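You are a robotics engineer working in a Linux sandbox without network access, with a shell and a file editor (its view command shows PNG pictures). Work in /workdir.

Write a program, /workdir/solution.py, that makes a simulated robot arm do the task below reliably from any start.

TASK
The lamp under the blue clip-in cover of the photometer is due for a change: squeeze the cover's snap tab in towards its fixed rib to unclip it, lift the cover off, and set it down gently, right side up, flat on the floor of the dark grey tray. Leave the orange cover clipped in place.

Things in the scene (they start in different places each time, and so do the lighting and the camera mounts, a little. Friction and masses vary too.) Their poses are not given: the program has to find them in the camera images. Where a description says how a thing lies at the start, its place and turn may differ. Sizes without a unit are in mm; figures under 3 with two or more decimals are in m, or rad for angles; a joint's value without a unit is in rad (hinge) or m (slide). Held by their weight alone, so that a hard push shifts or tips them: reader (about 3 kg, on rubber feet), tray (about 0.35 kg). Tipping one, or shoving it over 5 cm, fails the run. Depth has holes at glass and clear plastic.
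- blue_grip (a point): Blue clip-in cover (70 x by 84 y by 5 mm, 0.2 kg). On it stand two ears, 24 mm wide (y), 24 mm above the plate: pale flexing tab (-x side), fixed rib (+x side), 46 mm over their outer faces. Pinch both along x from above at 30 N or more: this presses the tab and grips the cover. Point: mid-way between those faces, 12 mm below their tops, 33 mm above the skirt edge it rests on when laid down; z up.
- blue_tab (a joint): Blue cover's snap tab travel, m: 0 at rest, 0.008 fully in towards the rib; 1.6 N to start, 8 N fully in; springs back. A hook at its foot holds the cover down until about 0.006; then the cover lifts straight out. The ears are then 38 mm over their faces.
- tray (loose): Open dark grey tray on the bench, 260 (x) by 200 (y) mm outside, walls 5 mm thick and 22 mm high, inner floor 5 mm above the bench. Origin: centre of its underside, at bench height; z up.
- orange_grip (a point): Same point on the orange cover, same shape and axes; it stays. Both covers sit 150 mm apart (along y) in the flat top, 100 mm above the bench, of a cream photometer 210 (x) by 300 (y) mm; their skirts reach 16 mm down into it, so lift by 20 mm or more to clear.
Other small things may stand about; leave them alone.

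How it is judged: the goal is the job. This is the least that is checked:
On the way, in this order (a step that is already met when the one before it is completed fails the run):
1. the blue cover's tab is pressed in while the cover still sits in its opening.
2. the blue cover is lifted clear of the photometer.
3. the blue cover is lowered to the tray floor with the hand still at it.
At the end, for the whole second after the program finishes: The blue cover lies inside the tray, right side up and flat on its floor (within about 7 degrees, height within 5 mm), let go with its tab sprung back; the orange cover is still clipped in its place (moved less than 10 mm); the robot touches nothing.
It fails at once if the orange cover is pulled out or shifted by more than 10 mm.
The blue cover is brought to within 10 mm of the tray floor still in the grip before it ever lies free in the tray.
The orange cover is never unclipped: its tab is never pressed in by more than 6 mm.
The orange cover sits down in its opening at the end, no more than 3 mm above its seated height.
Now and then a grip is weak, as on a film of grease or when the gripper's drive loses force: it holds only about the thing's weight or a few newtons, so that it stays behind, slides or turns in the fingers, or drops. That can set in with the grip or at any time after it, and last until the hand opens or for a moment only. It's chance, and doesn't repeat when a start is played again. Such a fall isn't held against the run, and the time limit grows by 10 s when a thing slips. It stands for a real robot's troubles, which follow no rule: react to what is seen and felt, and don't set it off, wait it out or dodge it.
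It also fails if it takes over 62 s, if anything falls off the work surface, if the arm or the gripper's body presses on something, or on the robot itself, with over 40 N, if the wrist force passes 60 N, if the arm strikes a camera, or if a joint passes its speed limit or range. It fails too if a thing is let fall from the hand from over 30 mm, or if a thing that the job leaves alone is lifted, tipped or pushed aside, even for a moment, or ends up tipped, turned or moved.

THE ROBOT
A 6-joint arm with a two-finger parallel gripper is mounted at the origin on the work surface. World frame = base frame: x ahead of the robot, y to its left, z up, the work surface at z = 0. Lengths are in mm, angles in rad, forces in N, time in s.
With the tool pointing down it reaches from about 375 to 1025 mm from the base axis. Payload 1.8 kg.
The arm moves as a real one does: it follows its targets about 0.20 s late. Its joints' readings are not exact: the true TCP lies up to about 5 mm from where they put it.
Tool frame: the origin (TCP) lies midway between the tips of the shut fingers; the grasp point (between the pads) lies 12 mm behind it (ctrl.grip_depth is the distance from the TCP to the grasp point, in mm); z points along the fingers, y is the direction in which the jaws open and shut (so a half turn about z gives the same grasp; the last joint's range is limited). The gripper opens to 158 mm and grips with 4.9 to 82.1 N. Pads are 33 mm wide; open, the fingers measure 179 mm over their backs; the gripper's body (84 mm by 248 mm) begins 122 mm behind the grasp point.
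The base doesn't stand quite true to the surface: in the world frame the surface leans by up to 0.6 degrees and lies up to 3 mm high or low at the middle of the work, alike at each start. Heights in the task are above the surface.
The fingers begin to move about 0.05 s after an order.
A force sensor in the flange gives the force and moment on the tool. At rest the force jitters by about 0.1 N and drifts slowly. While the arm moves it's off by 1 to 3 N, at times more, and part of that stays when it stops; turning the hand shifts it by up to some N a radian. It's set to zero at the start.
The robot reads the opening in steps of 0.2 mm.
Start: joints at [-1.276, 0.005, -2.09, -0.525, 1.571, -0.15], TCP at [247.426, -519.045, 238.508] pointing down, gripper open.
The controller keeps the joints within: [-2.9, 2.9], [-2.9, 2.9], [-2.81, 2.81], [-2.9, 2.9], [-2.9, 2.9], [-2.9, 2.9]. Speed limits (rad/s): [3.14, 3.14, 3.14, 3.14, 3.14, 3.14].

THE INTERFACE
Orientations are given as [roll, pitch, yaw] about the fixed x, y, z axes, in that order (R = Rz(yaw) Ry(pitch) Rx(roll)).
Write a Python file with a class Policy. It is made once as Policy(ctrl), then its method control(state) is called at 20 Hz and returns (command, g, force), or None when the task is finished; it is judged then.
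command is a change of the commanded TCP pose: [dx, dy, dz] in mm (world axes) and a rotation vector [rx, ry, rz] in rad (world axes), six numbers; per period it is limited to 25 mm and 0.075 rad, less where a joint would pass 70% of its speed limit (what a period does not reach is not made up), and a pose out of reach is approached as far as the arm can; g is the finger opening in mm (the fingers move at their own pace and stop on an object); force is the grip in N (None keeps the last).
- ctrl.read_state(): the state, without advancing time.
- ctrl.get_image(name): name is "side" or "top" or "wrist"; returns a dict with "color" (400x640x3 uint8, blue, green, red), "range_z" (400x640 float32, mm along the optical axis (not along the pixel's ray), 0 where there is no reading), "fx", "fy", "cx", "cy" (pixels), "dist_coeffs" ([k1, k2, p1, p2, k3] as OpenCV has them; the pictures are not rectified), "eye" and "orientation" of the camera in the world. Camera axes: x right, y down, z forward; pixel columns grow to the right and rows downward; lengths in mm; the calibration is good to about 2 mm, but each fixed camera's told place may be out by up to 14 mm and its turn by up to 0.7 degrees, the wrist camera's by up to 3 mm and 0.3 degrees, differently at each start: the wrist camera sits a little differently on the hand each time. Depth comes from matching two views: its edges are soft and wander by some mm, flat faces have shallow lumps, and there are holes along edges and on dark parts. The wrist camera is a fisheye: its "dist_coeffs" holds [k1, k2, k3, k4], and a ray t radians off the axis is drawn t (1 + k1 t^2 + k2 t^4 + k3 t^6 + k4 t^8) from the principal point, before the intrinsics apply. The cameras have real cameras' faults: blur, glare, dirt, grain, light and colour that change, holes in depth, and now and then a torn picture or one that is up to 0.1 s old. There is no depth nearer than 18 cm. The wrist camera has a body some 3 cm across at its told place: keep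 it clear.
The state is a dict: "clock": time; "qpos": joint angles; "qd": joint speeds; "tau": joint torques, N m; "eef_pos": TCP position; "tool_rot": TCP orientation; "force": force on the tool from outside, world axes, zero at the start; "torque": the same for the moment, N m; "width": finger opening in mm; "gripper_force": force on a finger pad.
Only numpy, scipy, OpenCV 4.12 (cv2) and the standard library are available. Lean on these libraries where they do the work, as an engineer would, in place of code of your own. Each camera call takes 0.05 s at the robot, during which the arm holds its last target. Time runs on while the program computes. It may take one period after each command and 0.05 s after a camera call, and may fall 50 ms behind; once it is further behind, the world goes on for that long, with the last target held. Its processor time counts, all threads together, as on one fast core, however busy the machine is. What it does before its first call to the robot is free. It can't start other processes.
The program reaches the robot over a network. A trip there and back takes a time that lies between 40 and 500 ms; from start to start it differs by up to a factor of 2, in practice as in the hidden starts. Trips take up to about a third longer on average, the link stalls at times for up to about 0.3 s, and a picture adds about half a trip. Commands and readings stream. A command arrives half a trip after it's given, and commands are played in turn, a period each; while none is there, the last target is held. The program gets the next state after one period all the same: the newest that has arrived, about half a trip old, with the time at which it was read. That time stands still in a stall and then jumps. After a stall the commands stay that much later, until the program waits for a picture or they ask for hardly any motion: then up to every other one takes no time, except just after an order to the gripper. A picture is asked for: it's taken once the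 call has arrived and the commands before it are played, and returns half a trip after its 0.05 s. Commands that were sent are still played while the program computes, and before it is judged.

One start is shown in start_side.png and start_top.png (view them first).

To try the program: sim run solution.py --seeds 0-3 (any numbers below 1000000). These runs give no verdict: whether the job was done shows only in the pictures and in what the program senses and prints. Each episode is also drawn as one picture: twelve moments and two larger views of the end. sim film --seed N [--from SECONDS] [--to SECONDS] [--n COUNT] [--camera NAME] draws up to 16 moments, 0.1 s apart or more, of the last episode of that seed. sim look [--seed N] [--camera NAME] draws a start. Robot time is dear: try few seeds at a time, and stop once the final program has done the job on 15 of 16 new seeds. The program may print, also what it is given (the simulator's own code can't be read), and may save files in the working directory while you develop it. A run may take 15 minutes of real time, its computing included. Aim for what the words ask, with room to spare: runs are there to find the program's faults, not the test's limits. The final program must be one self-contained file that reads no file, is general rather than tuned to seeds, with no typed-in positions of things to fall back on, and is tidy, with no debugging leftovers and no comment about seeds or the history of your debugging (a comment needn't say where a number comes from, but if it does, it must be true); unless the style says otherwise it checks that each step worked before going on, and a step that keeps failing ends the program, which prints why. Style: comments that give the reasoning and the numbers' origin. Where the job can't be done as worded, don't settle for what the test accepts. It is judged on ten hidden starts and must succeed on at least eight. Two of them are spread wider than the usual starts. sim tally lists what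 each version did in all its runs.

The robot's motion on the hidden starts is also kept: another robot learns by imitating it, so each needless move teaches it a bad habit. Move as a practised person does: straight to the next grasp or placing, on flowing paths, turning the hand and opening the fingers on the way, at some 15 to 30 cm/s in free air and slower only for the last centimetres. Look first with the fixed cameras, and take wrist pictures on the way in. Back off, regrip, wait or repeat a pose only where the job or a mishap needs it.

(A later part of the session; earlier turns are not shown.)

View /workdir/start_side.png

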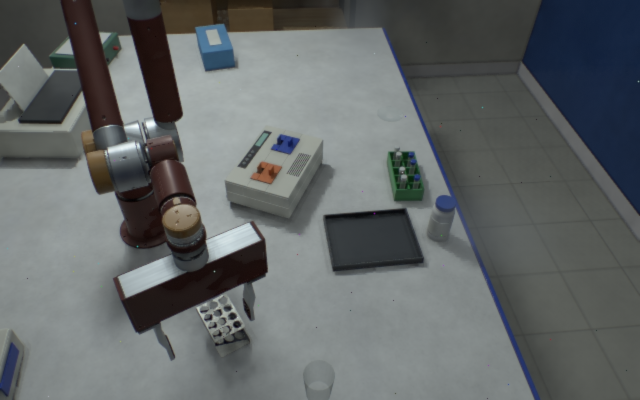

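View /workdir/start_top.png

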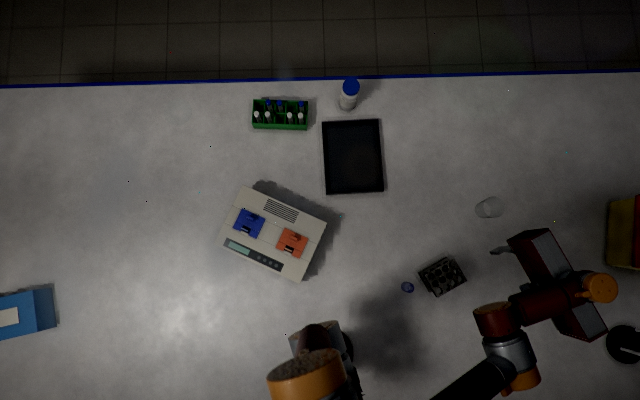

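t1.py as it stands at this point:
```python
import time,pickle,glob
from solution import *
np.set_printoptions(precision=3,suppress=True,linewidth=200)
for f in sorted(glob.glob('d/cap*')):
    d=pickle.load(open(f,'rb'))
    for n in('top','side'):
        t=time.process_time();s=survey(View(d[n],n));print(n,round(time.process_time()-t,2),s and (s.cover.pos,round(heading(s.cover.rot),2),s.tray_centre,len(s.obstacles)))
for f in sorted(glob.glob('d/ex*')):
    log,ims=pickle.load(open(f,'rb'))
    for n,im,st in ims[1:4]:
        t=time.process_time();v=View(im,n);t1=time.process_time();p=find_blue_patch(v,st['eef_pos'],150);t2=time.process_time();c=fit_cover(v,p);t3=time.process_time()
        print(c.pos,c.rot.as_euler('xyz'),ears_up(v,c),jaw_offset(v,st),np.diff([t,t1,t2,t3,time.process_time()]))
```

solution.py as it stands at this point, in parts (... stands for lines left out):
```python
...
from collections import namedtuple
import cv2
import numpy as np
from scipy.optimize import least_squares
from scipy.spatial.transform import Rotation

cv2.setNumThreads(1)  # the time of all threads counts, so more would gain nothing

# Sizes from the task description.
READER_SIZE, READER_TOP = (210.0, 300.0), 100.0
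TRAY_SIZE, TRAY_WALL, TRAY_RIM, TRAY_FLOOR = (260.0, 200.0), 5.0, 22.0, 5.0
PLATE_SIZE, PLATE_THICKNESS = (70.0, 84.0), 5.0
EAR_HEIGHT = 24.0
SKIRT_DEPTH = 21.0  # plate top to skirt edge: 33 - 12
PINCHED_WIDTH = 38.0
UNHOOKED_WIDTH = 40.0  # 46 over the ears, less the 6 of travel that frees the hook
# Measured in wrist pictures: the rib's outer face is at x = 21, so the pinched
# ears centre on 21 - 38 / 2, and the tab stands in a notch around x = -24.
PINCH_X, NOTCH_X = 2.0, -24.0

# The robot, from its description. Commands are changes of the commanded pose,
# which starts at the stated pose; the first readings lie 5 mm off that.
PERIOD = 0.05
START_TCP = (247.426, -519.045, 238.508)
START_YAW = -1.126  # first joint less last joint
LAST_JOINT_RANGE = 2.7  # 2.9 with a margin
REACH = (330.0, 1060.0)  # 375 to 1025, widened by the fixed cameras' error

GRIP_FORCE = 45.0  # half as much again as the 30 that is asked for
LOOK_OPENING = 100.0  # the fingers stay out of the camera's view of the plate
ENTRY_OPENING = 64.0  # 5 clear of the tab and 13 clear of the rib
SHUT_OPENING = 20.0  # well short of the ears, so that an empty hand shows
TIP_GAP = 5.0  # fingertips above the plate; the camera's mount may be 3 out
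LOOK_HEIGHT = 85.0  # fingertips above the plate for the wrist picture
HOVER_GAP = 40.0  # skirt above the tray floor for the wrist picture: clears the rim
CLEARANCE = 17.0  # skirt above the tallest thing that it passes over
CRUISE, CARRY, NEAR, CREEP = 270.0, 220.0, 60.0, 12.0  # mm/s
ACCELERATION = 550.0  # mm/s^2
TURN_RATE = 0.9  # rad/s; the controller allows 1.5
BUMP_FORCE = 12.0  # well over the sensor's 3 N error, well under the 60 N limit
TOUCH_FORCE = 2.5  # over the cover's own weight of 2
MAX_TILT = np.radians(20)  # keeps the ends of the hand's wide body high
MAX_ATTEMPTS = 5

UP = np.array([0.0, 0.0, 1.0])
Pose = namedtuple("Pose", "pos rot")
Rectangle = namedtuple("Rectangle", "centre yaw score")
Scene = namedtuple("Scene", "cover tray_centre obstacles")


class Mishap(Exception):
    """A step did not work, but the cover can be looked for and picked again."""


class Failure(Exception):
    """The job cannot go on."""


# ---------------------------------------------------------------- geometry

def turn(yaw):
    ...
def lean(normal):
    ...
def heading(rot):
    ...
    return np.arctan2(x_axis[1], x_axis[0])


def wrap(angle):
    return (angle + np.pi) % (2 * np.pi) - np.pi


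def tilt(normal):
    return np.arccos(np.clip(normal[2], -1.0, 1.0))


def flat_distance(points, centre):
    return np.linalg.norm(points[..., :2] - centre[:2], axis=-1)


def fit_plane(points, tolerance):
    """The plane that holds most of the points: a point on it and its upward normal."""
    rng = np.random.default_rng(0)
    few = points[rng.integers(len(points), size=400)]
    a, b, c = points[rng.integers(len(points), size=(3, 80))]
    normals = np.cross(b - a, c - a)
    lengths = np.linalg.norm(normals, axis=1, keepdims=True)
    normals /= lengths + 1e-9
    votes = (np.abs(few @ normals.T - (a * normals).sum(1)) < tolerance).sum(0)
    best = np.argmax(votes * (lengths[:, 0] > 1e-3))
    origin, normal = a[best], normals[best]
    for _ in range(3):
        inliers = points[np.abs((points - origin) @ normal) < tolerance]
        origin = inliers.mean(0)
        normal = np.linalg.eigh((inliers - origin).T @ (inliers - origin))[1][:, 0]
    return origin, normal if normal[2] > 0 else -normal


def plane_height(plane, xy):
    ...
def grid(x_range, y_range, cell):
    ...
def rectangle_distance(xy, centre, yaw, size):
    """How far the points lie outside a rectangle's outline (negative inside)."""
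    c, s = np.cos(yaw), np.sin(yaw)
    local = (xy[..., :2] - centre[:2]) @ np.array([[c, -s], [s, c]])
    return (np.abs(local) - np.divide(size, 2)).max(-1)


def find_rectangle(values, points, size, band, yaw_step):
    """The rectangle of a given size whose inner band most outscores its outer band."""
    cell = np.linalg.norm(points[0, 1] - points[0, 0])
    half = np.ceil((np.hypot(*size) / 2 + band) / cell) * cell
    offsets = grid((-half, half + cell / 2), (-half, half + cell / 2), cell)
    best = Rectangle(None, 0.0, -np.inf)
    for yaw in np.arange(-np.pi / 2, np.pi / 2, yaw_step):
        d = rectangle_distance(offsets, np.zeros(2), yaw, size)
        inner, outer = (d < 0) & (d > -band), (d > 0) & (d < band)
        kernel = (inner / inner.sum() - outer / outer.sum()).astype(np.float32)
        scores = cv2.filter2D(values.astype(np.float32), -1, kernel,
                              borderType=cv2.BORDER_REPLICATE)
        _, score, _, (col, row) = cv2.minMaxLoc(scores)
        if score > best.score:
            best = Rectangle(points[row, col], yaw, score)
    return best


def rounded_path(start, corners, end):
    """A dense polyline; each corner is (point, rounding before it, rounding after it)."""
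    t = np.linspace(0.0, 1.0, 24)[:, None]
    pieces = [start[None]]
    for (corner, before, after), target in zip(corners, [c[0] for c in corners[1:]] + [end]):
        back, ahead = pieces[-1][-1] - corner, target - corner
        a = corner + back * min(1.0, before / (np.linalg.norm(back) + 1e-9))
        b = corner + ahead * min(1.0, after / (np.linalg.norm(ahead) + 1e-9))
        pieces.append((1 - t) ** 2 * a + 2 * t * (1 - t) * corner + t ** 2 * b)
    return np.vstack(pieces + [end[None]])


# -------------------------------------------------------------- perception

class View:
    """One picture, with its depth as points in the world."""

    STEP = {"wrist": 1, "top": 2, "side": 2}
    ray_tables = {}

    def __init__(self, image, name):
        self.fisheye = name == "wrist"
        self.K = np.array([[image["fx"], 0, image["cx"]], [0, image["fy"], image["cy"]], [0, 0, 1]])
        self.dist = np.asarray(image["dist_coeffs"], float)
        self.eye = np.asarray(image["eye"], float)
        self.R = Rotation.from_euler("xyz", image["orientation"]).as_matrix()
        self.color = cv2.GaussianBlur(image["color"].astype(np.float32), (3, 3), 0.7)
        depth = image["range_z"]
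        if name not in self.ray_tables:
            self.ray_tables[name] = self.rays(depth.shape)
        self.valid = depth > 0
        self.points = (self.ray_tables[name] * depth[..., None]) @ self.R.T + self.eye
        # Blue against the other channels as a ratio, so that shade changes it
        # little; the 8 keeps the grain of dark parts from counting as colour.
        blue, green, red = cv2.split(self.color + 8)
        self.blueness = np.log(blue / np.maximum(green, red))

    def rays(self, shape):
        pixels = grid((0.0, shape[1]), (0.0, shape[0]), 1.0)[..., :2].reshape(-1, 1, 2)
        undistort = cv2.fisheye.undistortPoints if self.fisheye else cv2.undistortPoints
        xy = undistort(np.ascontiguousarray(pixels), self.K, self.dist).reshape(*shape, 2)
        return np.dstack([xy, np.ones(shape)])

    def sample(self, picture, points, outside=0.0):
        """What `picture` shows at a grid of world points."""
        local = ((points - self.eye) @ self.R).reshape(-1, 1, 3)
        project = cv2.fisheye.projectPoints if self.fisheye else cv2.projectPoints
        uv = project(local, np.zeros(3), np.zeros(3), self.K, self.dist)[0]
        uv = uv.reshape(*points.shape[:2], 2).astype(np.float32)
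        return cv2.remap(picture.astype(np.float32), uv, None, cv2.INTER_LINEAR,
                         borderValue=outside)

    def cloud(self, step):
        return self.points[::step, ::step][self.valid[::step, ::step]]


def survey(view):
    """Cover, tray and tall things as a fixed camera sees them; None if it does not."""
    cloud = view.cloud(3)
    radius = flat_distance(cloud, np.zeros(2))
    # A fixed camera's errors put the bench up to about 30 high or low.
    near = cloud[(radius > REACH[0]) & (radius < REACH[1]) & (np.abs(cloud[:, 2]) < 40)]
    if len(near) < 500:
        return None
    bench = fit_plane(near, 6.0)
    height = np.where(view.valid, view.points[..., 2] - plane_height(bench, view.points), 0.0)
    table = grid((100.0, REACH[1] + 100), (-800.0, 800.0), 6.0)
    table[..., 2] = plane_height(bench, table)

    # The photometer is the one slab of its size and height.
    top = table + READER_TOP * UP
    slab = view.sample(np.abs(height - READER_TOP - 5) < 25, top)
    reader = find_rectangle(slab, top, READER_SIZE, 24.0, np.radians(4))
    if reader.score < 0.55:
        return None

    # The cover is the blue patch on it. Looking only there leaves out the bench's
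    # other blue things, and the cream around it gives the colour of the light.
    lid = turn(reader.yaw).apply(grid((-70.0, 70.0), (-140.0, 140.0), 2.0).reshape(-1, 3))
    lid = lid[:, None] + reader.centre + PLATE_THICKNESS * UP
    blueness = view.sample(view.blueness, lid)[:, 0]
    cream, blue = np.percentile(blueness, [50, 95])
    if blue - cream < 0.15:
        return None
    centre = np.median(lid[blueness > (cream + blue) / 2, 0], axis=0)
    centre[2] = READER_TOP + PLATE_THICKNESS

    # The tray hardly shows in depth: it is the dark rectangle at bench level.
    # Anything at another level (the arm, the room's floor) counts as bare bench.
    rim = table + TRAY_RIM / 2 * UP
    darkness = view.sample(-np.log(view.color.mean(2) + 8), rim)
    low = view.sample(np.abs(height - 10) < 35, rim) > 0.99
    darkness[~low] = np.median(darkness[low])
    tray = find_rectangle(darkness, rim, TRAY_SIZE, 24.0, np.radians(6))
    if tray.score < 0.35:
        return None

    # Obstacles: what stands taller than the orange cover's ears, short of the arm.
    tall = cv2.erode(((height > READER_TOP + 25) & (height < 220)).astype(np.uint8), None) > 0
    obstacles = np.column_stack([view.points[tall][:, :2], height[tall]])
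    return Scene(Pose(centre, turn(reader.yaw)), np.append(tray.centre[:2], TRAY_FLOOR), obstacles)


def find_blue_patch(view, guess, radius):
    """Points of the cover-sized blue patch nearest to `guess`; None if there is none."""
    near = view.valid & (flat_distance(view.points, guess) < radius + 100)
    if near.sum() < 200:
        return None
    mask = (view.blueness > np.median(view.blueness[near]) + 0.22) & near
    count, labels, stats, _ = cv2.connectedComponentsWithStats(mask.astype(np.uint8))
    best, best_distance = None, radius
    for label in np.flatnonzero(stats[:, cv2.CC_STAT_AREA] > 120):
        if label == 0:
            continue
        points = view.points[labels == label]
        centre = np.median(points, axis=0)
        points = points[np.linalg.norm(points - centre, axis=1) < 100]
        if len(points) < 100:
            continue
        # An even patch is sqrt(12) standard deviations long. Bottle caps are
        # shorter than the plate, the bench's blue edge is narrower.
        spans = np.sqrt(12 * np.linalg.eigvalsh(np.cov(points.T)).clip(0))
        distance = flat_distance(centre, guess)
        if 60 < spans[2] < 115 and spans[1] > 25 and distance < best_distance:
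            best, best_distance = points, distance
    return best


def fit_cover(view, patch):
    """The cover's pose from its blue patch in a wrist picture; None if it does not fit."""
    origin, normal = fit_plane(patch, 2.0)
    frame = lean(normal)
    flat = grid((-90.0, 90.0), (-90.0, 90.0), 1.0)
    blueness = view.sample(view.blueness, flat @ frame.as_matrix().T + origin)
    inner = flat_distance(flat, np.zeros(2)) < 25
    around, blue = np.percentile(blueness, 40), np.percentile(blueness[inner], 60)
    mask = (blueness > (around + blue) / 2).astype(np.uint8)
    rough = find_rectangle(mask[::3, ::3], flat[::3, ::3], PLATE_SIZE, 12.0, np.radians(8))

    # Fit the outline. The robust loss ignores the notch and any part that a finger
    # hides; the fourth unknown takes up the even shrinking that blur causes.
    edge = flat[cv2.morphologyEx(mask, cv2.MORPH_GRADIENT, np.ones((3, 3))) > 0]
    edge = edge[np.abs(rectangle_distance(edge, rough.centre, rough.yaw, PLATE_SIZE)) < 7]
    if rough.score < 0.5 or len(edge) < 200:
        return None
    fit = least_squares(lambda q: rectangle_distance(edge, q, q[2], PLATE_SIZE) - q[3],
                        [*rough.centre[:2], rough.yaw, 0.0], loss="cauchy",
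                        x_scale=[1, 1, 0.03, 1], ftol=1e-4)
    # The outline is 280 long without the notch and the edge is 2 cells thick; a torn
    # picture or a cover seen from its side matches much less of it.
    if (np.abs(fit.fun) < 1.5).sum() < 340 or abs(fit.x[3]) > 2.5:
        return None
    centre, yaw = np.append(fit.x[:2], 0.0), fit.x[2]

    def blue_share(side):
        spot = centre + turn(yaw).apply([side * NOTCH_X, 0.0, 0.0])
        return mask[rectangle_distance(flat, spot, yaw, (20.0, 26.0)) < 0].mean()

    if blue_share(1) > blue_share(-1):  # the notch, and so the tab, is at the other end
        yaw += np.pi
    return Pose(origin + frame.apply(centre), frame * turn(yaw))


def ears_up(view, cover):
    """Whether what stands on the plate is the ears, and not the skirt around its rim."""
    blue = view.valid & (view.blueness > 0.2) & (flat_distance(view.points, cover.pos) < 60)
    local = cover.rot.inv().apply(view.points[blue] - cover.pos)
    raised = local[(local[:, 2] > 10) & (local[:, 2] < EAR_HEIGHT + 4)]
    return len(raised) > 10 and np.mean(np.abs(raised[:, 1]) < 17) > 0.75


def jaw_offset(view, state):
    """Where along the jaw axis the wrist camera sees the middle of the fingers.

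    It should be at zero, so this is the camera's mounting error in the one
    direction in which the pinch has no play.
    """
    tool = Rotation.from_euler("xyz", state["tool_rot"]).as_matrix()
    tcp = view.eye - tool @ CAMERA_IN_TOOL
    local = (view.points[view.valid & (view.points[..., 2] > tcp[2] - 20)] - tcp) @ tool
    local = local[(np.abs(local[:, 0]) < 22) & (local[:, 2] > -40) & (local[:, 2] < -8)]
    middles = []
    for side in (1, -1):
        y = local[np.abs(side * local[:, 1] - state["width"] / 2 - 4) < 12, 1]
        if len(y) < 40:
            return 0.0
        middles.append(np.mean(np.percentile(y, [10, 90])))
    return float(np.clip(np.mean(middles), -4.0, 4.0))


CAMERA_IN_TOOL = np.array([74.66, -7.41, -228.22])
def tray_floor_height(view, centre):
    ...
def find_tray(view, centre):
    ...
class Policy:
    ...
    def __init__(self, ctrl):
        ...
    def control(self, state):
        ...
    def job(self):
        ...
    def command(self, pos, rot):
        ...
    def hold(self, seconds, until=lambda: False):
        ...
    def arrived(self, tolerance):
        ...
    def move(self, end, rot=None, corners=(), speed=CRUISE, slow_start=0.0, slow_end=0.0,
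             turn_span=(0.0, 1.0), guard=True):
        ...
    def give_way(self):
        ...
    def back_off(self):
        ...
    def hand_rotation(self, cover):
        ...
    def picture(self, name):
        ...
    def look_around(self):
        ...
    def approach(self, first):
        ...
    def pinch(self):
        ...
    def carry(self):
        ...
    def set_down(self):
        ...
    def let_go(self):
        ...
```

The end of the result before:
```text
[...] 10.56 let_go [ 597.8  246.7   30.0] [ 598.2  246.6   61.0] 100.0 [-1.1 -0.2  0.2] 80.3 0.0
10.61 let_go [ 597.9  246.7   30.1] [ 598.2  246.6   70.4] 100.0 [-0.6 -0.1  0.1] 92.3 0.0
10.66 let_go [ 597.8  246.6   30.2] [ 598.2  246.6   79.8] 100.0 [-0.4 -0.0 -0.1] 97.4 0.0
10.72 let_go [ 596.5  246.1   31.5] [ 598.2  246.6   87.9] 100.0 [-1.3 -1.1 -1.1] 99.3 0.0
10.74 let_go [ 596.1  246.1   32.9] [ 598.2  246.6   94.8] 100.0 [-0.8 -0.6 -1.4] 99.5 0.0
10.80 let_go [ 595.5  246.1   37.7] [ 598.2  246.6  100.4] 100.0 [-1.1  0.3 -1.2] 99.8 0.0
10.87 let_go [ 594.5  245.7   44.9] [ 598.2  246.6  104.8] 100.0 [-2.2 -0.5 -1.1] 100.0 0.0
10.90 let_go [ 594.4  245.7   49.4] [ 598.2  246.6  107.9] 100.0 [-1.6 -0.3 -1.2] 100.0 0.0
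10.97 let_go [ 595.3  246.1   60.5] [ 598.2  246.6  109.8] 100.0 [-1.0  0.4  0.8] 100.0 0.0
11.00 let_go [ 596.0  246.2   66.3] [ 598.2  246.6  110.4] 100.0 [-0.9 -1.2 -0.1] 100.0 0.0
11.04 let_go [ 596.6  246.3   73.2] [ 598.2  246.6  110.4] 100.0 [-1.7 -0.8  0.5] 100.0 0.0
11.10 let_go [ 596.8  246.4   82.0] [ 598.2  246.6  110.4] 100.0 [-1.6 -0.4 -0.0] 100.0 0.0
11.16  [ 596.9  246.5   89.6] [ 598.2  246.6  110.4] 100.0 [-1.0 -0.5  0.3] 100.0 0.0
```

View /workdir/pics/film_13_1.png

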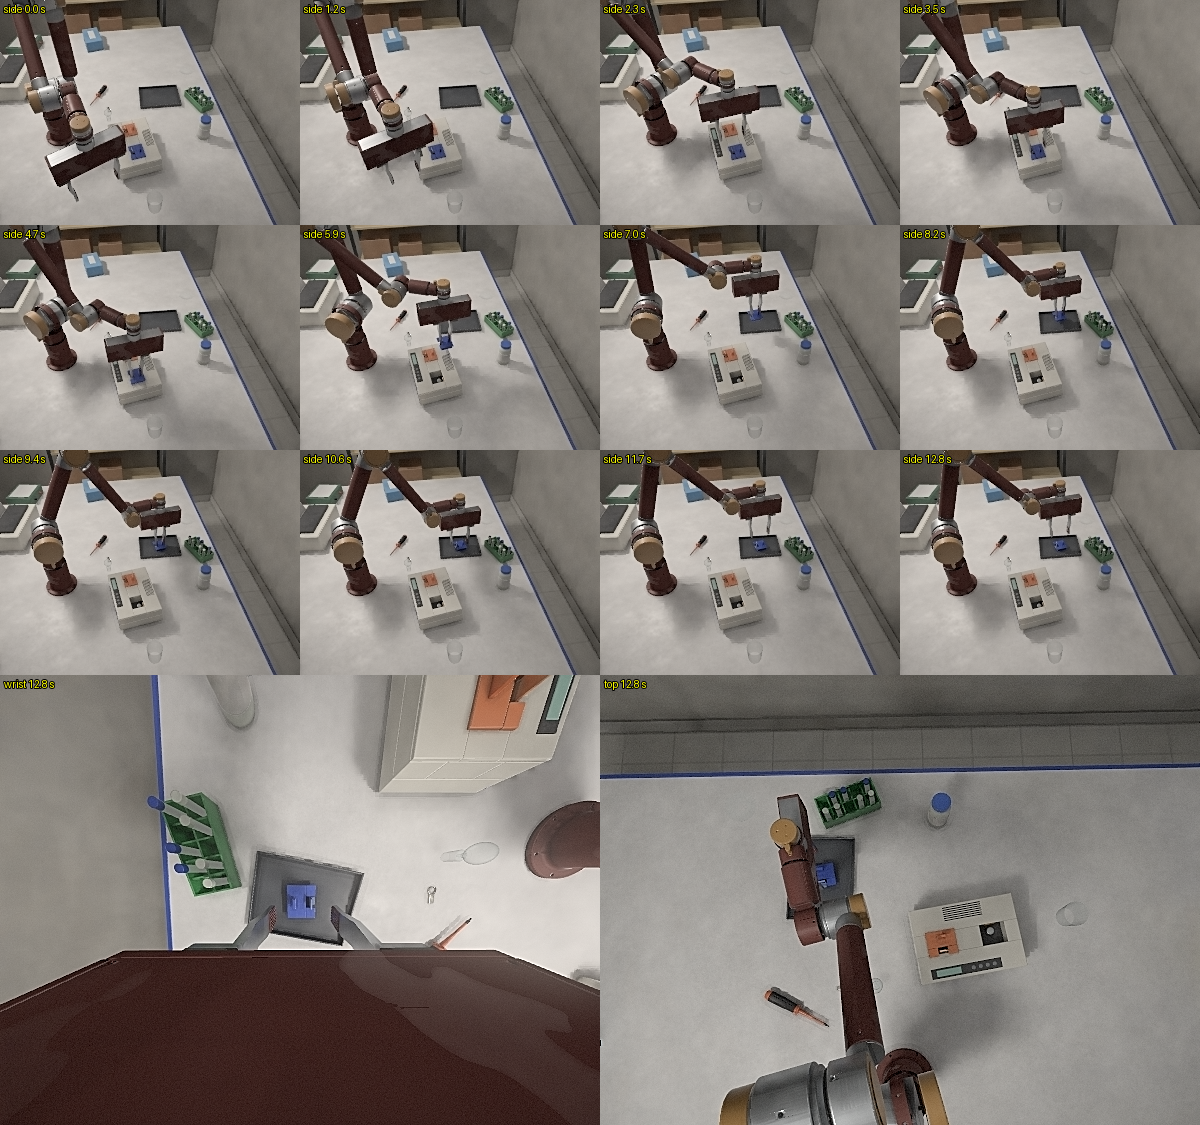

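```bash
cd /workdir; python3 - <<'E'
s=open('solution.py').read()
def rep(a,b):
    global s
    assert s.count(a)==1,(s.count(a),a)
    s=s.replace(a,b)
def between(a,b,new):
    global s
    i=s.index(a);j=s.index(b,i) if b else len(s)
    s=s[:i]+new+s[j:]

between('# Sizes from the task','UP = np.array','''# Sizes from the task description.
READER_SIZE, READER_TOP = (210.0, 300.0), 100.0
TRAY_SIZE, TRAY_RIM, TRAY_FLOOR = (260.0, 200.0), 22.0, 5.0
PLATE_SIZE, PLATE_THICKNESS = (70.0, 84.0), 5.0
EAR_HEIGHT = 24.0
EAR_TOP = READER_TOP + PLATE_THICKNESS + EAR_HEIGHT  # of a seated cover
SKIRT_DEPTH = 21.0  # plate top to skirt edge: 33 - 12
FREE_WIDTH, PINCHED_WIDTH = 46.0, 38.0
UNHOOKED_WIDTH = 40.0  # the hook lets go after 6 of travel
PINCH_FORCE = 30.0
# Measured in wrist pictures: the rib's outer face is at x = 21, so the pinched
# ears centre on 21 - 38 / 2, and the tab stands in a notch around x = -24.
PINCH_X, NOTCH_X = 2.0, -24.0

# The robot, from its description. Commands are changes of the commanded pose,
# which starts at the stated pose; the first readings lie 5 mm off that.
PERIOD = 0.05
START_TCP = (247.426, -519.045, 238.508)
START_YAW = -1.126  # first joint less last joint
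LAST_JOINT_RANGE = 2.7  # 2.9 with a margin
REACH = (375.0, 1025.0)
CAMERA_IN_TOOL = np.array([74.7, -7.4, -228.2])  # told wrist camera place, from the told TCP

GRIP_FORCE = 40.0  # a third more than the pinch needs
LOOK_OPENING = 100.0  # the fingers stay out of the camera's view of the plate
ENTRY_OPENING = 64.0  # 5 clear of the tab and 13 clear of the rib
SHUT_OPENING = 20.0  # well short of the ears, so that an empty hand shows
TIP_GAP = 5.0  # fingertips above the plate; the camera's mount may be 3 out
HANG = TIP_GAP + SKIRT_DEPTH  # skirt edge below the fingertips
LOOK_HEIGHT = EAR_TOP + 60.0  # leaves room to steer out the fixed camera's error
HOVER_GAP = 35.0  # skirt above the tray floor for the wrist picture: twice the rim
CLEARANCE = 25.0  # skirt above what it passes; enough even if it slides 19 in the fingers
CRUISE, CARRY, DESCENT, NEAR = 270.0, 230.0, 150.0, 55.0  # mm/s
ACCELERATION = 550.0  # mm/s^2
TURN_RATE = 0.9  # rad/s; the controller allows 1.5
# The sensor is off by up to 3 N in motion, and the skirt was seen to rub with
# 8 N on its way out. The photometer weighs 30 N.
BUMP_FORCE, SNAG_FORCE = 15.0, 25.0
TOUCH_FORCE = 2.0  # the cover's weight, which the floor takes over
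MAX_TILT = np.radians(15)  # keeps the ends of the hand's wide body high
MAX_ATTEMPTS = 5

''')
rep('Scene = namedtuple("Scene", "cover tray_centre obstacles")','Scene = namedtuple("Scene", "cover tray obstacles")')
rep('''class Failure(Exception):''','''class Bump(Mishap):
    """A move was broken off by a force."""


class Failure(Exception):''')
rep('''def tilt(normal):
    return np.arccos(np.clip(normal[2], -1.0, 1.0))
''','''def tilt(normal):
    return np.arccos(np.clip(normal[2], -1.0, 1.0))


def limited(rot, angle):
    """The rotation, cut short at `angle`."""
    return rot ** min(1.0, angle / (rot.magnitude() + 1e-9))


def pointing_down(yaw):
    return Rotation.from_euler("xyz", [np.pi, 0.0, yaw])
''')
rep('''def fit_plane(''','''def nearest_on_line(points, a, b):
    """For each point, the nearest place on the way from a to b, seen from above."""
    way = (b - a)[:2]
    share = np.clip((points[..., :2] - a[:2]) @ way / (way @ way + 1e-9), 0.0, 1.0)
    return a + share[..., None] * (b - a)


def around_base(a, b):
    """A corner that bends the way from a to b outwards, if it would run out of reach."""
    nearest = nearest_on_line(np.zeros(2), a, b)
    radius = np.hypot(*nearest[:2])
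    if radius > REACH[0] + 35 or min(flat_distance(nearest, a), flat_distance(nearest, b)) < 100:
        return []
    nearest[:2] *= (REACH[0] + 65) / radius
    return [(nearest, 0.6 * flat_distance(nearest, a), 0.6 * flat_distance(nearest, b))]


def fit_plane(''')
between('def find_rectangle','def rounded_path','''def find_rectangle(values, points, size, band, yaws, allowed=None):
    """The rectangle of a given size whose inner band most outscores its outer band."""
    cell = np.linalg.norm(points[0, 1] - points[0, 0])
    half = np.ceil((np.hypot(*size) / 2 + band) / cell) * cell
    offsets = grid((-half, half + cell / 2), (-half, half + cell / 2), cell)
    mask = None if allowed is None else allowed.astype(np.uint8)
    best = Rectangle(None, 0.0, -np.inf)
    for yaw in yaws:
        d = rectangle_distance(offsets, np.zeros(2), yaw, size)
        inner, outer = (d < 0) & (d > -band), (d > 0) & (d < band)
        kernel = (inner / inner.sum() - outer / outer.sum()).astype(np.float32)
        scores = cv2.filter2D(values.astype(np.float32), -1, kernel,
                              borderType=cv2.BORDER_REPLICATE)
        _, score, _, (col, row) = cv2.minMaxLoc(scores, mask)
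        if score > best.score:
            best = Rectangle(points[row, col], yaw, score)
    return best


def half_turn(degrees):
    return np.radians(np.arange(-90, 90, degrees))


''')
rep('''    STEP = {"wrist": 1, "top": 2, "side": 2}
    ray_tables = {}
''','''    ray_tables = {}  # per camera: each pixel's ray, scaled to unit depth
''')
rep('''        self.blueness = np.log(blue / np.maximum(green, red))
''','''        self.blueness = np.log(blue / np.maximum(green, red))
        self.darkness = -np.log((blue + green + red) / 3)
''')
rep('''        self.color = cv2.GaussianBlur(image["color"].astype(np.float32), (3, 3), 0.7)
''','')
rep('cv2.split(self.color + 8)','cv2.split(cv2.GaussianBlur(image["color"] + np.float32(8), (3, 3), 0.7))')
rep('''    def sample(self, picture, points, outside=0.0):
        """What `picture` shows at a grid of world points."""
''','''    def sample(self, picture, points):
        """What `picture`, of one or more channels, shows at a grid of world points."""
''')
rep('''cv2.INTER_LINEAR,
                         borderValue=outside)''','cv2.INTER_LINEAR)')
between('def survey','def find_blue_patch','''def survey(view):
    """Cover, tray and tall things as a fixed camera sees them; None if it does not."""
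    cloud = view.cloud(3)
    radius = flat_distance(cloud, np.zeros(2))
    # A fixed camera's errors put the bench up to about 30 high or low.
    near = cloud[(radius > REACH[0]) & (radius < REACH[1]) & (np.abs(cloud[:, 2]) < 40)]
    if len(near) < 500:
        return None
    bench = fit_plane(near, 6.0)
    height = np.where(view.valid, view.points[..., 2] - plane_height(bench, view.points), 0.0)
    table = grid((0.0, REACH[1] + 100), (-800.0, 800.0), 8.0)
    table[..., 2] = plane_height(bench, table)
    in_reach = np.abs(flat_distance(table, np.zeros(2)) - np.mean(REACH)) < np.ptp(REACH) / 2 + 50

    # The photometer is the one slab of its size and height.
    top = table + READER_TOP * UP
    slab = view.sample(np.abs(height - READER_TOP - 5) < 25, top)
    reader = find_rectangle(slab, top, READER_SIZE, 24.0, half_turn(4), in_reach)
    if reader.score < 0.55:
        return None

    # The cover is the blue patch on it. Looking only there leaves out the bench's
    # other blue things, and the cream around it gives the colour of the light.
    lid = grid((-70.0, 70.0), (-140.0, 140.0), 2.0) @ turn(reader.yaw).as_matrix().T
    lid += reader.centre + PLATE_THICKNESS * UP
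    blueness = view.sample(view.blueness, lid)
    cream, blue = np.percentile(blueness, [50, 95])  # the plate is 15% of the area
    if blue - cream < 0.15:
        return None
    centre = np.median(lid[blueness > (cream + blue) / 2], axis=0)
    centre[2] = READER_TOP + PLATE_THICKNESS

    # The tray hardly shows in depth: it is the dark rectangle at bench level.
    # Anything at another level (the arm, the room's floor) counts as bare bench.
    rim = table + TRAY_RIM / 2 * UP
    darkness, low = cv2.split(view.sample(np.dstack([view.darkness, np.abs(height - 10) < 35]), rim))
    darkness[low < 0.99] = np.median(darkness[low >= 0.99])
    tray = find_rectangle(darkness, rim, TRAY_SIZE, 24.0, half_turn(6), in_reach)
    if tray.score < 0.3:
        return None
    tray = tray._replace(centre=np.append(tray.centre[:2], TRAY_FLOOR))

    # What stands on the bench, below the arm. Erosion drops the soft depth edges;
    # the ears are too thin to show, so the photometer counts as that tall all over.
    tall = cv2.erode(((height > 2 * TRAY_RIM) & (height < 200)).astype(np.uint8), None) > 0
    obstacles = np.column_stack([view.points[tall][:, :2], height[tall]])
    obstacles[rectangle_distance(obstacles, reader.centre, reader.yaw, READER_SIZE) < 0, 2] = EAR_TOP
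    return Scene(Pose(centre, turn(reader.yaw)), tray, obstacles)


''')
rep('''    count, labels, stats, _ =''','''    _, labels, stats, _ =''')
rep('''    for label in np.flatnonzero(stats[:, cv2.CC_STAT_AREA] > 120):
        if label == 0:
            continue
''','''    for label in 1 + np.flatnonzero(stats[1:, cv2.CC_STAT_AREA] > 120):
''')
rep('12.0, np.radians(8))','12.0, half_turn(8))')
between('def jaw_offset',None,'''def jaw_offset(view, rot, width):
    """Where along the jaw axis the wrist camera sees the middle of the fingers.

    It should be at zero, so this is the camera's mounting error in the one
    direction in which the pinch has no play.
    """
    local = (view.cloud(1) - view.eye) @ rot.as_matrix() + CAMERA_IN_TOOL
    pads = local[(np.abs(local[:, 0]) < 22) & (local[:, 2] > -40) & (local[:, 2] < -8)]
    middles = []
    for side in (1, -1):
        y = pads[np.abs(side * pads[:, 1] - width / 2 - 4) < 12, 1]
        if len(y) < 40:
            return 0.0
        middles.append(np.mean(np.percentile(y, [10, 90])))
    return np.clip(np.mean(middles), -4.0, 4.0)


def held_plate(view, rot):
    """The held cover's plate, as a plane relative to the TCP; None if the hand is empty."""
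    blue = view.points[view.valid & (view.blueness > 0.2)] - view.eye + rot.apply(CAMERA_IN_TOOL)
    blue = blue[(flat_distance(blue, np.zeros(2)) < 60) & (blue[:, 2] > -45)]
    return fit_plane(blue, 2.0) if len(blue) > 500 else None


def tray_floor_height(view, centre):
    """Height of the tray's floor at `centre`; None if too little of it shows.

    Where the dark floor gives no depth, the bench around the tray serves.
    """
    cloud = view.cloud(2)
    cloud = cloud[np.abs(cloud[:, 2] - centre[2]) < 14]
    distance = flat_distance(cloud, centre)
    floor, bench = cloud[distance < 80], cloud[(distance > 180) & (distance < 300)]
    if len(floor) > 200:
        return np.median(floor[:, 2])
    if len(bench) > 200:
        return plane_height(fit_plane(bench, 2.5), centre) + TRAY_FLOOR
    return None


def tray_surrounds(view, tray, place):
    """Whether the wrist camera sees the tray's dark outline around a cover at `place`."""
    rim = grid((-240.0, 240.0), (-240.0, 240.0), 6.0) + tray.centre + (TRAY_RIM - TRAY_FLOOR) * UP
    # The floor reaches at least 95 from its centre and the plate at most 55 from its own.
    allowed = flat_distance(rim, place) < 40
    darkness = view.sample(view.darkness, rim)
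    return find_rectangle(darkness, rim, TRAY_SIZE, 18.0, [tray.yaw], allowed).score > 0.15


# ------------------------------------------------------------------ the job

class Policy:
    """The job is written as a generator that yields one command per period."""

    def __init__(self, ctrl):
        self.ctrl = ctrl
        self.state = None
        self.pos, self.rot = np.array(START_TCP), pointing_down(START_YAW)  # as commanded
        self.opening = LOOK_OPENING
        self.holding = False
        self.cover = self.tray = self.obstacles = None  # best knowledge of the scene
        self.steps = self.job()

    def control(self, state):
        self.state = state
        try:
            return next(self.steps, None)
        except Failure as reason:
            print(f"Stopped: {reason}.")
            return None

    def job(self):
        self.look_around()
        for attempt in range(MAX_ATTEMPTS):
            try:
                yield from self.find_cover(seated=attempt == 0)
                yield from self.reach_in()
                yield from self.pinch()
                yield from self.carry()
                yield from self.set_down()
                yield from self.let_go()
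                yield from self.check_result()
                print("Done: the blue cover lies flat in the tray.")
                return
            except Mishap as reason:
                print(f"At {self.state['clock']:.1f} s {reason}.")
            yield from self.release()
        yield from self.move(self.pos + 60 * UP, force_limit=np.inf)
        raise Failure(f"the cover was not laid in the tray in {MAX_ATTEMPTS} attempts")

    # ---- motion

    def command(self, pos, rot):
        """One period's command. While the cover is held, each one checks that it still is."""
        if self.holding:
            if self.state["width"] < PINCHED_WIDTH - 5:
                raise Mishap("the cover slipped out of the fingers")
            self.cover = self.cover._replace(pos=self.state["eef_pos"] - TIP_GAP * UP)
        change = np.concatenate([pos - self.pos, (rot * self.rot.inv()).as_rotvec()])
        self.pos, self.rot = pos, rot
        return change, self.opening, GRIP_FORCE

    def hold(self, seconds, until=lambda: False):
        """Keep the target for a time, or until a condition is met; returns whether it was."""
        for _ in range(round(seconds / PERIOD)):
            if until():
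                return True
            yield self.command(self.pos, self.rot)
        return until()

    def move(self, end, rot=None, corners=(), speed=CRUISE, slow_start=0.0, slow_end=0.0,
             turn_span=(0.0, 1.0), force_limit=BUMP_FORCE, until=lambda: False):
        """Follow a rounded path from rest to rest, turning over `turn_span` of its length.

        The first `slow_start` and last `slow_end` mm are taken at the NEAR speed.
        """
        path = rounded_path(self.pos, list(corners), end)
        along = np.append(0.0, np.cumsum(np.linalg.norm(np.diff(path, axis=0), axis=1)))
        length = max(along[-1], 1e-3)
        start_rot = self.rot
        swing = np.zeros(3) if rot is None else (rot * start_rot.inv()).as_rotvec()

        # The speed limit along the path, and from it the time at each place.
        s = np.linspace(0.0, length, 400)
        limit = np.minimum(speed ** 2, 2 * ACCELERATION * np.minimum(s, length - s))
        # The turn eases in and out, so its peak rate is 1.5 times its mean.
        turn_from, turn_to = np.multiply(turn_span, length)
        turn_speed = TURN_RATE * (turn_to - turn_from) / (1.5 * np.linalg.norm(swing) + 1e-9)
        zones = [(turn_from, turn_to, turn_speed), (0.0, slow_start, NEAR),
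                 (length - slow_end, length, NEAR)]
        for begin, finish, zone_speed in zones:
            outside = np.maximum(begin - s, s - finish).clip(0)
            limit = np.minimum(limit, zone_speed ** 2 + 2 * ACCELERATION * outside)
        v = np.sqrt(limit)
        times = np.append(0.0, np.cumsum(2 * np.diff(s) / (v[1:] + v[:-1])))

        for t in np.linspace(0.0, times[-1], int(np.ceil(times[-1] / PERIOD)) + 1)[1:]:
            if until():
                return
            if np.linalg.norm(self.state["force"]) > force_limit:
                yield from self.give_way()
                raise Bump("the hand met an unexpected force")
            covered = np.interp(t, times, s)
            u = np.clip((covered - turn_from) / (turn_to - turn_from), 0.0, 1.0)
            yield self.command(np.array([np.interp(covered, along, p) for p in path.T]),
                               Rotation.from_rotvec(swing * u * u * (3 - 2 * u)) * start_rot)

    def give_way(self):
        """Take the target, which runs ahead of the arm, back to where the arm is."""
        arm = self.state["eef_pos"]
        steps = 1 + int(np.linalg.norm(arm - self.pos) / 20)  # 25 a period is the limit
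        for step in np.linspace(self.pos, arm, steps + 1)[1:]:
            yield self.command(step, self.rot)

    def release(self):
        self.holding = False
        self.opening = ENTRY_OPENING
        return (yield from self.hold(1.5, until=lambda: self.state["width"] > FREE_WIDTH + 2))

    def last_joint_at(self, place):
        """The last joint's angle once the hand has gone to `place` without turning."""
        here = self.state["eef_pos"]
        base_swing = wrap(np.arctan2(place[1], place[0]) - np.arctan2(here[1], here[0]))
        still_to_turn = wrap(heading(self.rot) - self.state["tool_rot"][2])
        return self.state["qpos"][5] + base_swing - still_to_turn

    def hand_rotation(self, cover):
        """Jaws along the cover's x: of the two such ways, the nearer that the last joint allows."""
        yaw, joint = heading(self.rot), self.last_joint_at(cover.pos)
        turns = [wrap(heading(cover.rot) + side * np.pi / 2 - yaw) for side in (1, -1)]
        best = min(turns, key=lambda t: (abs(joint - t) > LAST_JOINT_RANGE + 0.1 * (abs(t) < 0.2), abs(t)))
        return limited(lean(cover.rot.apply(UP)), MAX_TILT) * pointing_down(yaw + best)

    # ---- looking

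    def picture(self, name):
        return View(self.ctrl.get_image(name), name)

    def look_around(self):
        # The top camera has the better view; a second picture gets past a torn one.
        for name in ("top", "top", "side", "top", "side"):
            scene = survey(self.picture(name))
            if scene is not None:
                self.cover, self.tray, self.obstacles = scene
                return
        raise Failure("the fixed cameras do not show the photometer, its blue cover and the tray")

    def look_at_cover(self, radius):
        """Wrist picture, blue patch and pose of the cover; the last two may be None.

        The short hold lets the lagging arm slow down, so that a picture that is
        0.1 s old is still true. A spoilt picture is taken again.
        """
        yield from self.hold(0.15)
        for _ in range(2):
            view = self.picture("wrist")
            patch = find_blue_patch(view, self.cover.pos, radius)
            pose = None if patch is None else fit_cover(view, patch)
            if pose is not None:
                break
        return view, patch, pose

    def search_from_afar(self):
        """Where the fixed cameras see a cover that fell out of the wrist camera's view."""
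        for name in ("side", "top"):
            patch = find_blue_patch(self.picture(name), self.cover.pos, 400)
            if patch is not None:
                return patch
        raise Failure("no camera shows the blue cover")

    # ---- steps

    def go_above(self, cover):
        """Bring the open hand to the looking height over the cover."""
        above = np.append(cover.pos[:2], LOOK_HEIGHT)
        if self.pos[2] > LOOK_HEIGHT + 25:  # from high up, arrive heading down
            corners = around_base(self.pos, above + 25 * UP) + [(above + 25 * UP, 150.0, 25.0)]
        else:  # from among the things, rise clear of them first
            corners = [(np.append(self.pos[:2], LOOK_HEIGHT), 35.0, 35.0)]
        if self.pos[2] > EAR_TOP:
            self.opening = LOOK_OPENING
        rot = self.hand_rotation(Pose(cover.pos, turn(heading(cover.rot))))
        yield from self.move(above, rot, corners, force_limit=2 * SNAG_FORCE)

    def find_cover(self, seated):
        """Measure the cover from above, starting where it was last known to be."""
        for _ in range(3):
            guess = self.cover
            yield from self.go_above(guess)
            view, patch, pose = yield from self.look_at_cover(80 if seated else 250)
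            if pose is not None:
                break
            if patch is None:
                patch = self.search_from_afar()
            self.cover = guess._replace(pos=np.median(patch, axis=0))
        else:
            raise Failure("the cover does not lie so that its ears can be pinched from above")
        if not seated and (tilt(pose.rot.apply(UP)) > np.radians(40) or not ears_up(view, pose)):
            raise Failure("the cover has fallen over, and its ears cannot be pinched from above")
        error = self.rot.apply([0.0, jaw_offset(view, self.rot, self.state["width"]), 0.0])
        self.cover = pose._replace(pos=pose.pos - error)
        if seated:
            # The fixed camera is off by much the same amount at the tray.
            shift = self.cover.pos - guess.pos
            self.tray = self.tray._replace(centre=self.tray.centre + shift)
            self.obstacles[:, :2] += shift[:2]

    def reach_in(self):
        """Lower the fingers on either side of the ears, lined up well before they get there."""
        cover, rot = self.cover, self.hand_rotation(self.cover)
        axis = -rot.apply(UP)
        # If the cover leans more than the hand, its plate rises towards one fingertip.
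        gap = TIP_GAP + 20 * np.linalg.norm(np.cross(axis, cover.rot.apply(UP)))
        grip = cover.pos + cover.rot.apply([PINCH_X, 0.0, gap])
        lined_up = grip + axis * max(50.0, (EAR_TOP + 25 - grip[2]) / axis[2])
        sideways, down = np.linalg.norm(lined_up - self.pos), np.linalg.norm(grip - lined_up)
        self.opening = ENTRY_OPENING
        yield from self.move(grip, rot, [(lined_up, 40.0, 20.0)], DESCENT, slow_end=15.0,
                             turn_span=(0.0, (sideways + 15) / (sideways + down)))
        # The arm makes the last few mm while the order to close is on its way.
        if not (yield from self.hold(
                2.0, until=lambda: np.linalg.norm(self.state["eef_pos"] - grip) < 5.0)):
            self.pos = self.state["eef_pos"]
            raise Mishap("the hand did not get down to the ears")

    def pinch(self):
        """Close on the ears; the opening shows whether the tab has gone in."""
        def pinched():
            return (PINCHED_WIDTH - 3 < self.state["width"] < UNHOOKED_WIDTH
                    and self.state["gripper_force"] > PINCH_FORCE)

        for _ in range(3):
            self.opening = SHUT_OPENING
            self.holding = yield from self.hold(1.2, until=pinched)
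            if self.holding:
                return
            if not PINCHED_WIDTH - 3 < self.state["width"] < FREE_WIDTH + 2:
                break
            print(f"At {self.state['clock']:.1f} s the pinch was too weak.")
            yield from self.release()  # the fingers are in the right place: just pinch again
        raise Mishap(f"the pinch failed at an opening of {self.state['width']:.0f} mm")

    def carry(self):
        """One arc: straight up out of the opening, across, and down to just over the tray."""
        start, hover = self.pos, self.tray.centre + (HOVER_GAP + HANG) * UP
        # The plate reaches 55 from its centre, and the obstacles may be 20 out.
        way = nearest_on_line(self.obstacles, start, hover)
        passed = self.obstacles[np.linalg.norm((self.obstacles - way)[:, :2], axis=1) < 75, 2]
        height = max(passed.max(initial=TRAY_RIM) + CLEARANCE + HANG, start[2] + 45, hover[2])
        up, over = np.append(start[:2], height), np.append(hover[:2], height)
        # From the opening the lift is 70. Rounding only the last 25 of it means that
        # the arm, which lags, has the skirt well out before it starts sideways.
        corners = [(up, 25.0, 60.0)] + around_base(up, over) + [(over, 80.0, 70.0)]
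        joint = self.last_joint_at(hover)
        excess = joint - np.clip(joint, -LAST_JOINT_RANGE, LAST_JOINT_RANGE)
        upright = pointing_down(heading(self.rot) + excess)
        length = 2 * height - start[2] - hover[2] + flat_distance(up, over)
        try:
            yield from self.move(hover, upright, corners, CARRY, slow_start=20.0,
                                 turn_span=(min(0.7, 45 / length), 1.0), force_limit=SNAG_FORCE)
        except Bump:
            if self.pos[2] > start[2] + SKIRT_DEPTH:  # too high to let go
                raise Failure("the cover ran into something on its way to the tray") from None
            yield from self.move(start, speed=NEAR, force_limit=np.inf)
            raise Mishap("the cover did not come free") from None

    def set_down(self):
        """Measure the floor and how the cover hangs, then lower it until the floor bears it."""
        yield from self.hold(0.15)
        for _ in range(3):
            view = self.picture("wrist")
            floor, plate = tray_floor_height(view, self.tray.centre), held_plate(view, self.rot)
            if floor is not None and plate is not None:
                break
            yield from self.hold(PERIOD)
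        else:
            raise Failure("the wrist camera does not show the held cover over the tray's floor")
        self.tray.centre[2] = floor

        # A cover that has turned in the fingers is levelled by tilting the hand.
        origin, normal = plate
        level = limited(lean(normal).inv(), MAX_TILT if tilt(normal) > np.radians(3) else 0.0)
        origin, normal = level.apply(origin), level.apply(normal)
        low_corner = max(PLATE_SIZE) / 2 * np.sin(tilt(normal))
        hang = SKIRT_DEPTH + low_corner - plane_height((origin, normal), np.zeros(2))
        contact = floor + hang

        in_air = self.state["force"][2]

        def touching():
            # Well above the floor only a clear force counts, for the sensor errs in motion.
            close = self.state["eef_pos"][2] < contact + 3
            return self.state["force"][2] - in_air > (TOUCH_FORCE if close else 3 * TOUCH_FORCE)

        # The arm gives about 1 mm per 5 N, so aiming 1.5 too low is a light touch.
        for depth in (1.5, 4.5, 8.0):
            yield from self.move(np.append(self.pos[:2], contact - depth), level * self.rot,
                                 speed=DESCENT, slow_end=20.0, turn_span=(0.0, 0.6),
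                                 force_limit=np.inf, until=touching)
            level = Rotation.identity()
            if (yield from self.hold(1.0, until=touching)):
                if self.pos[2] < self.state["eef_pos"][2] - 4:
                    yield from self.give_way()
                return
        raise Failure("the cover did not meet the tray's floor")

    def let_go(self):
        if not (yield from self.release()):
            raise Failure("the fingers do not open")
        yield from self.move(self.pos + 90 * UP, force_limit=2 * SNAG_FORCE)

    def check_result(self):
        view, _, pose = yield from self.look_at_cover(150)
        if pose is None:
            raise Mishap("the cover was not seen lying flat")
        self.cover = pose
        floor = tray_floor_height(view, self.tray.centre)
        if floor is not None:
            self.tray.centre[2] = floor
        rest = self.tray.centre[2] + SKIRT_DEPTH
        if tilt(pose.rot.apply(UP)) > np.radians(5) or abs(pose.pos[2] - rest) > 4:
            raise Mishap("the cover did not lie flat on the tray's floor")
        if flat_distance(pose.pos, self.tray.centre) > 40:
            raise Mishap("the cover lay too near the tray's wall")
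        if not tray_surrounds(view, self.tray, pose.pos):
            raise Failure("the cover lies flat, but the tray is not seen around it")
''')
open('solution.py','w').write(s)
E
sed -i 's/s.tray_centre/s.tray/; s/jaw_offset(v,st)/jaw_offset(v,Rotation.from_euler("xyz",st["tool_rot"]),st["width"])/' t1.py; OMP_NUM_THREADS=1 python3 t1.py
cat solution.py devtail.py > dev.py; sim run dev.py --seeds 3-8
```

```text
top 0.3 (array([ 399.169, -242.902,  105.   ]), np.float64(0.17), Rectangle(centre=array([584., 264.,   5.]), yaw=np.float64(0.0), score=1.4553371667861938), 8684)
side 0.17 None
top 0.2 (array([523.625, 126.743, 105.   ]), np.float64(0.03), Rectangle(centre=array([ 632., -144.,    5.]), yaw=np.float64(-0.20943951023931956), score=1.92476487159729), 8680)
side 0.19 (array([527.837, 140.639, 105.   ]), np.float64(0.1), Rectangle(centre=array([ 672., -152.,    5.]), yaw=np.float64(1.361356816555577), score=0.44319412112236023), 9900)
top 0.19 (array([545.997, -77.128, 105.   ]), np.float64(-0.03), Rectangle(centre=array([560., 200.,   5.]), yaw=np.float64(-0.10471975511965978), score=0.9604044556617737), 8190)
side 0.3 (array([551.003, -73.632, 105.   ]), np.float64(-0.1), Rectangle(centre=array([568., 208.,   5.]), yaw=np.float64(-0.10471975511965978), score=0.759132444858551), 18653)
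top 0.25 (array([669.698, 114.838, 105.   ]), np.float64(-0.17), Rectangle(centre=array([ 528., -256.,    5.]), yaw=np.float64(-0.10471975511965978), score=1.5588809251785278), 7930)
side 0.21 (array([665.872, 106.014, 105.   ]), np.float64(-0.17), Rectangle(centre=array([ 528., -264.,    5.]), yaw=np.float64(-0.10471975511965978), score=0.7341992855072021), 12201)
top 0.26 (array([545.315, 117.45 , 105.   ]), np.float64(0.31), Rectangle(centre=array([ 672., -104.,    5.]), yaw=np.float64(-0.10471975511965978), score=1.9760607481002808), 8434)
side 0.26 (array([561.603, 131.905, 105.   ]), np.float64(0.31), Rectangle(centre=array([696., -88.,   5.]), yaw=np.float64(0.0), score=0.7293449640274048), 16524)
top 0.3 (array([ 405.882, -164.325,  105.   ]), np.float64(-0.03), Rectangle(centre=array([528., 120.,   5.]), yaw=np.float64(-0.20943951023931956), score=1.3067041635513306), 8587)
side 0.18 None
top 0.25 (array([ 605.699, -127.92 ,  105.   ]), np.float64(-0.1), Rectangle(centre=array([592., 144.,   5.]), yaw=np.float64(0.10471975511965978), score=1.3883711099624634), 8002)
side 0.26 (array([ 596.812, -118.604,  105.   ]), np.float64(-0.1), Rectangle(centre=array([584., 160.,   5.]), yaw=np.float64(0.10471975511965978), score=0.6574915051460266), 16635)
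top 0.27 (array([461.792, 326.758, 105.   ]), np.float64(0.59), Rectangle(centre=array([464., -96.,   5.]), yaw=np.float64(-0.10471975511965978), score=1.8354687690734863), 8676)
side 0.26 (array([461.   , 321.942, 105.   ]), np.float64(0.52), Rectangle(centre=array([464., -96.,   5.]), yaw=np.float64(0.0), score=0.6921042799949646), 16077)
[542.735 -63.204 104.37 ] [ 0.013 -0.004 -0.044] True 1.394481759136596 [0.053 0.017 0.055 0.023]
[542.73  -62.853 104.269] [ 0.008 -0.006 -0.041] True 0.7877689812368054 [0.014 0.016 0.048 0.026]
[542.765 -63.186 104.296] [ 0.009 -0.005 -0.043] True 0.8912513525988537 [0.012 0.017 0.047 0.022]
[ 411.597 -258.144  102.055] [ 0.009 -0.005  0.169] True -1.0444167904735053 [0.014 0.017 0.047 0.018]
[ 411.702 -258.15   102.131] [ 0.01  -0.003  0.168] True -0.8314756636719842 [0.009 0.013 0.034 0.018]
[ 411.719 -258.345  101.987] [ 0.007 -0.007  0.167] True -1.0907661196300609 [0.008 0.014 0.032 0.019]
[508.556 130.02  103.132] [ 0.006 -0.007  0.086] True 2.047780976907948 [0.01  0.013 0.032 0.017]
[508.608 130.584 103.083] [ 0.006 -0.005  0.084] True 1.6693171077578661 [0.009 0.012 0.034 0.018]
[508.762 130.273 103.258] [ 0.008 -0.001  0.089] True 1.7365879878000392 [0.009 0.012 0.032 0.017]
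seed 3: ran (12.28 s, 0.14 s of it while the program computed)
  peaks (forces smoothed over 0.04 s; joint_speed as a share of its limit): {'wrist_N': 5.48, 'joint_speed': 0.28}
  printed:
    Done: the blue cover lies flat in the tray.
    log 214970461 cpu [0.34, 0.15, 0.1]
seed 4: ran (13.91 s, 0.28 s of it while the program computed)
  peaks (forces smoothed over 0.04 s; joint_speed as a share of its limit): {'wrist_N': 7.02, 'joint_speed': 0.28}
  printed:
    Done: the blue cover lies flat in the tray.
    log 214970339 cpu [0.38, 0.12, 0.03, 0.09]
seed 5: ran (11.37 s, 0.14 s of it while the program computed)
  peaks (forces smoothed over 0.04 s; joint_speed as a share of its limit): {'wrist_N': 6.55, 'joint_speed': 0.31}
  printed:
    Done: the blue cover lies flat in the tray.
    log 214970520 cpu [0.31, 0.14, 0.05, 0.09]
seed 6: ran (12.4 s, 0.15 s of it while the program computed)
  peaks (forces smoothed over 0.04 s; joint_speed as a share of its limit): {'wrist_N': 5.63, 'joint_speed': 0.22}
  printed:
    Done: the blue cover lies flat in the tray.
    log 214970512 cpu [0.37, 0.14, 0.03, 0.09]
seed 7: ran (12.68 s, 0.18 s of it while the program computed)
  peaks (forces smoothed over 0.04 s; joint_speed as a share of its limit): {'wrist_N': 6.28, 'joint_speed': 0.29}
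  printed:
    Done: the blue cover lies flat in the tray.
    log 214983264 cpu [0.26, 0.13, 0.1]
seed 8: ran (14.63 s, 0.22 s of it while the program computed)
  peaks (forces smoothed over 0.04 s; joint_speed as a share of its limit): {'wrist_N': 5.71, 'joint_speed': 0.23}
  printed:
    Done: the blue cover lies flat in the tray.
    log 214986125 cpu [0.3, 0.09, 0.03, 0.09]
seed 3 drawn, picture: /workdir/pics/film_19_3.png
seed 4 drawn, picture: /workdir/pics/film_19_4.png
seed 5 drawn, picture: /workdir/pics/film_19_5.png
seed 6 drawn, picture: /workdir/pics/film_19_6.png
seed 7 drawn, picture: /workdir/pics/film_19_7.png
seed 8 drawn, picture: /workdir/pics/film_19_8.png
6 run
```

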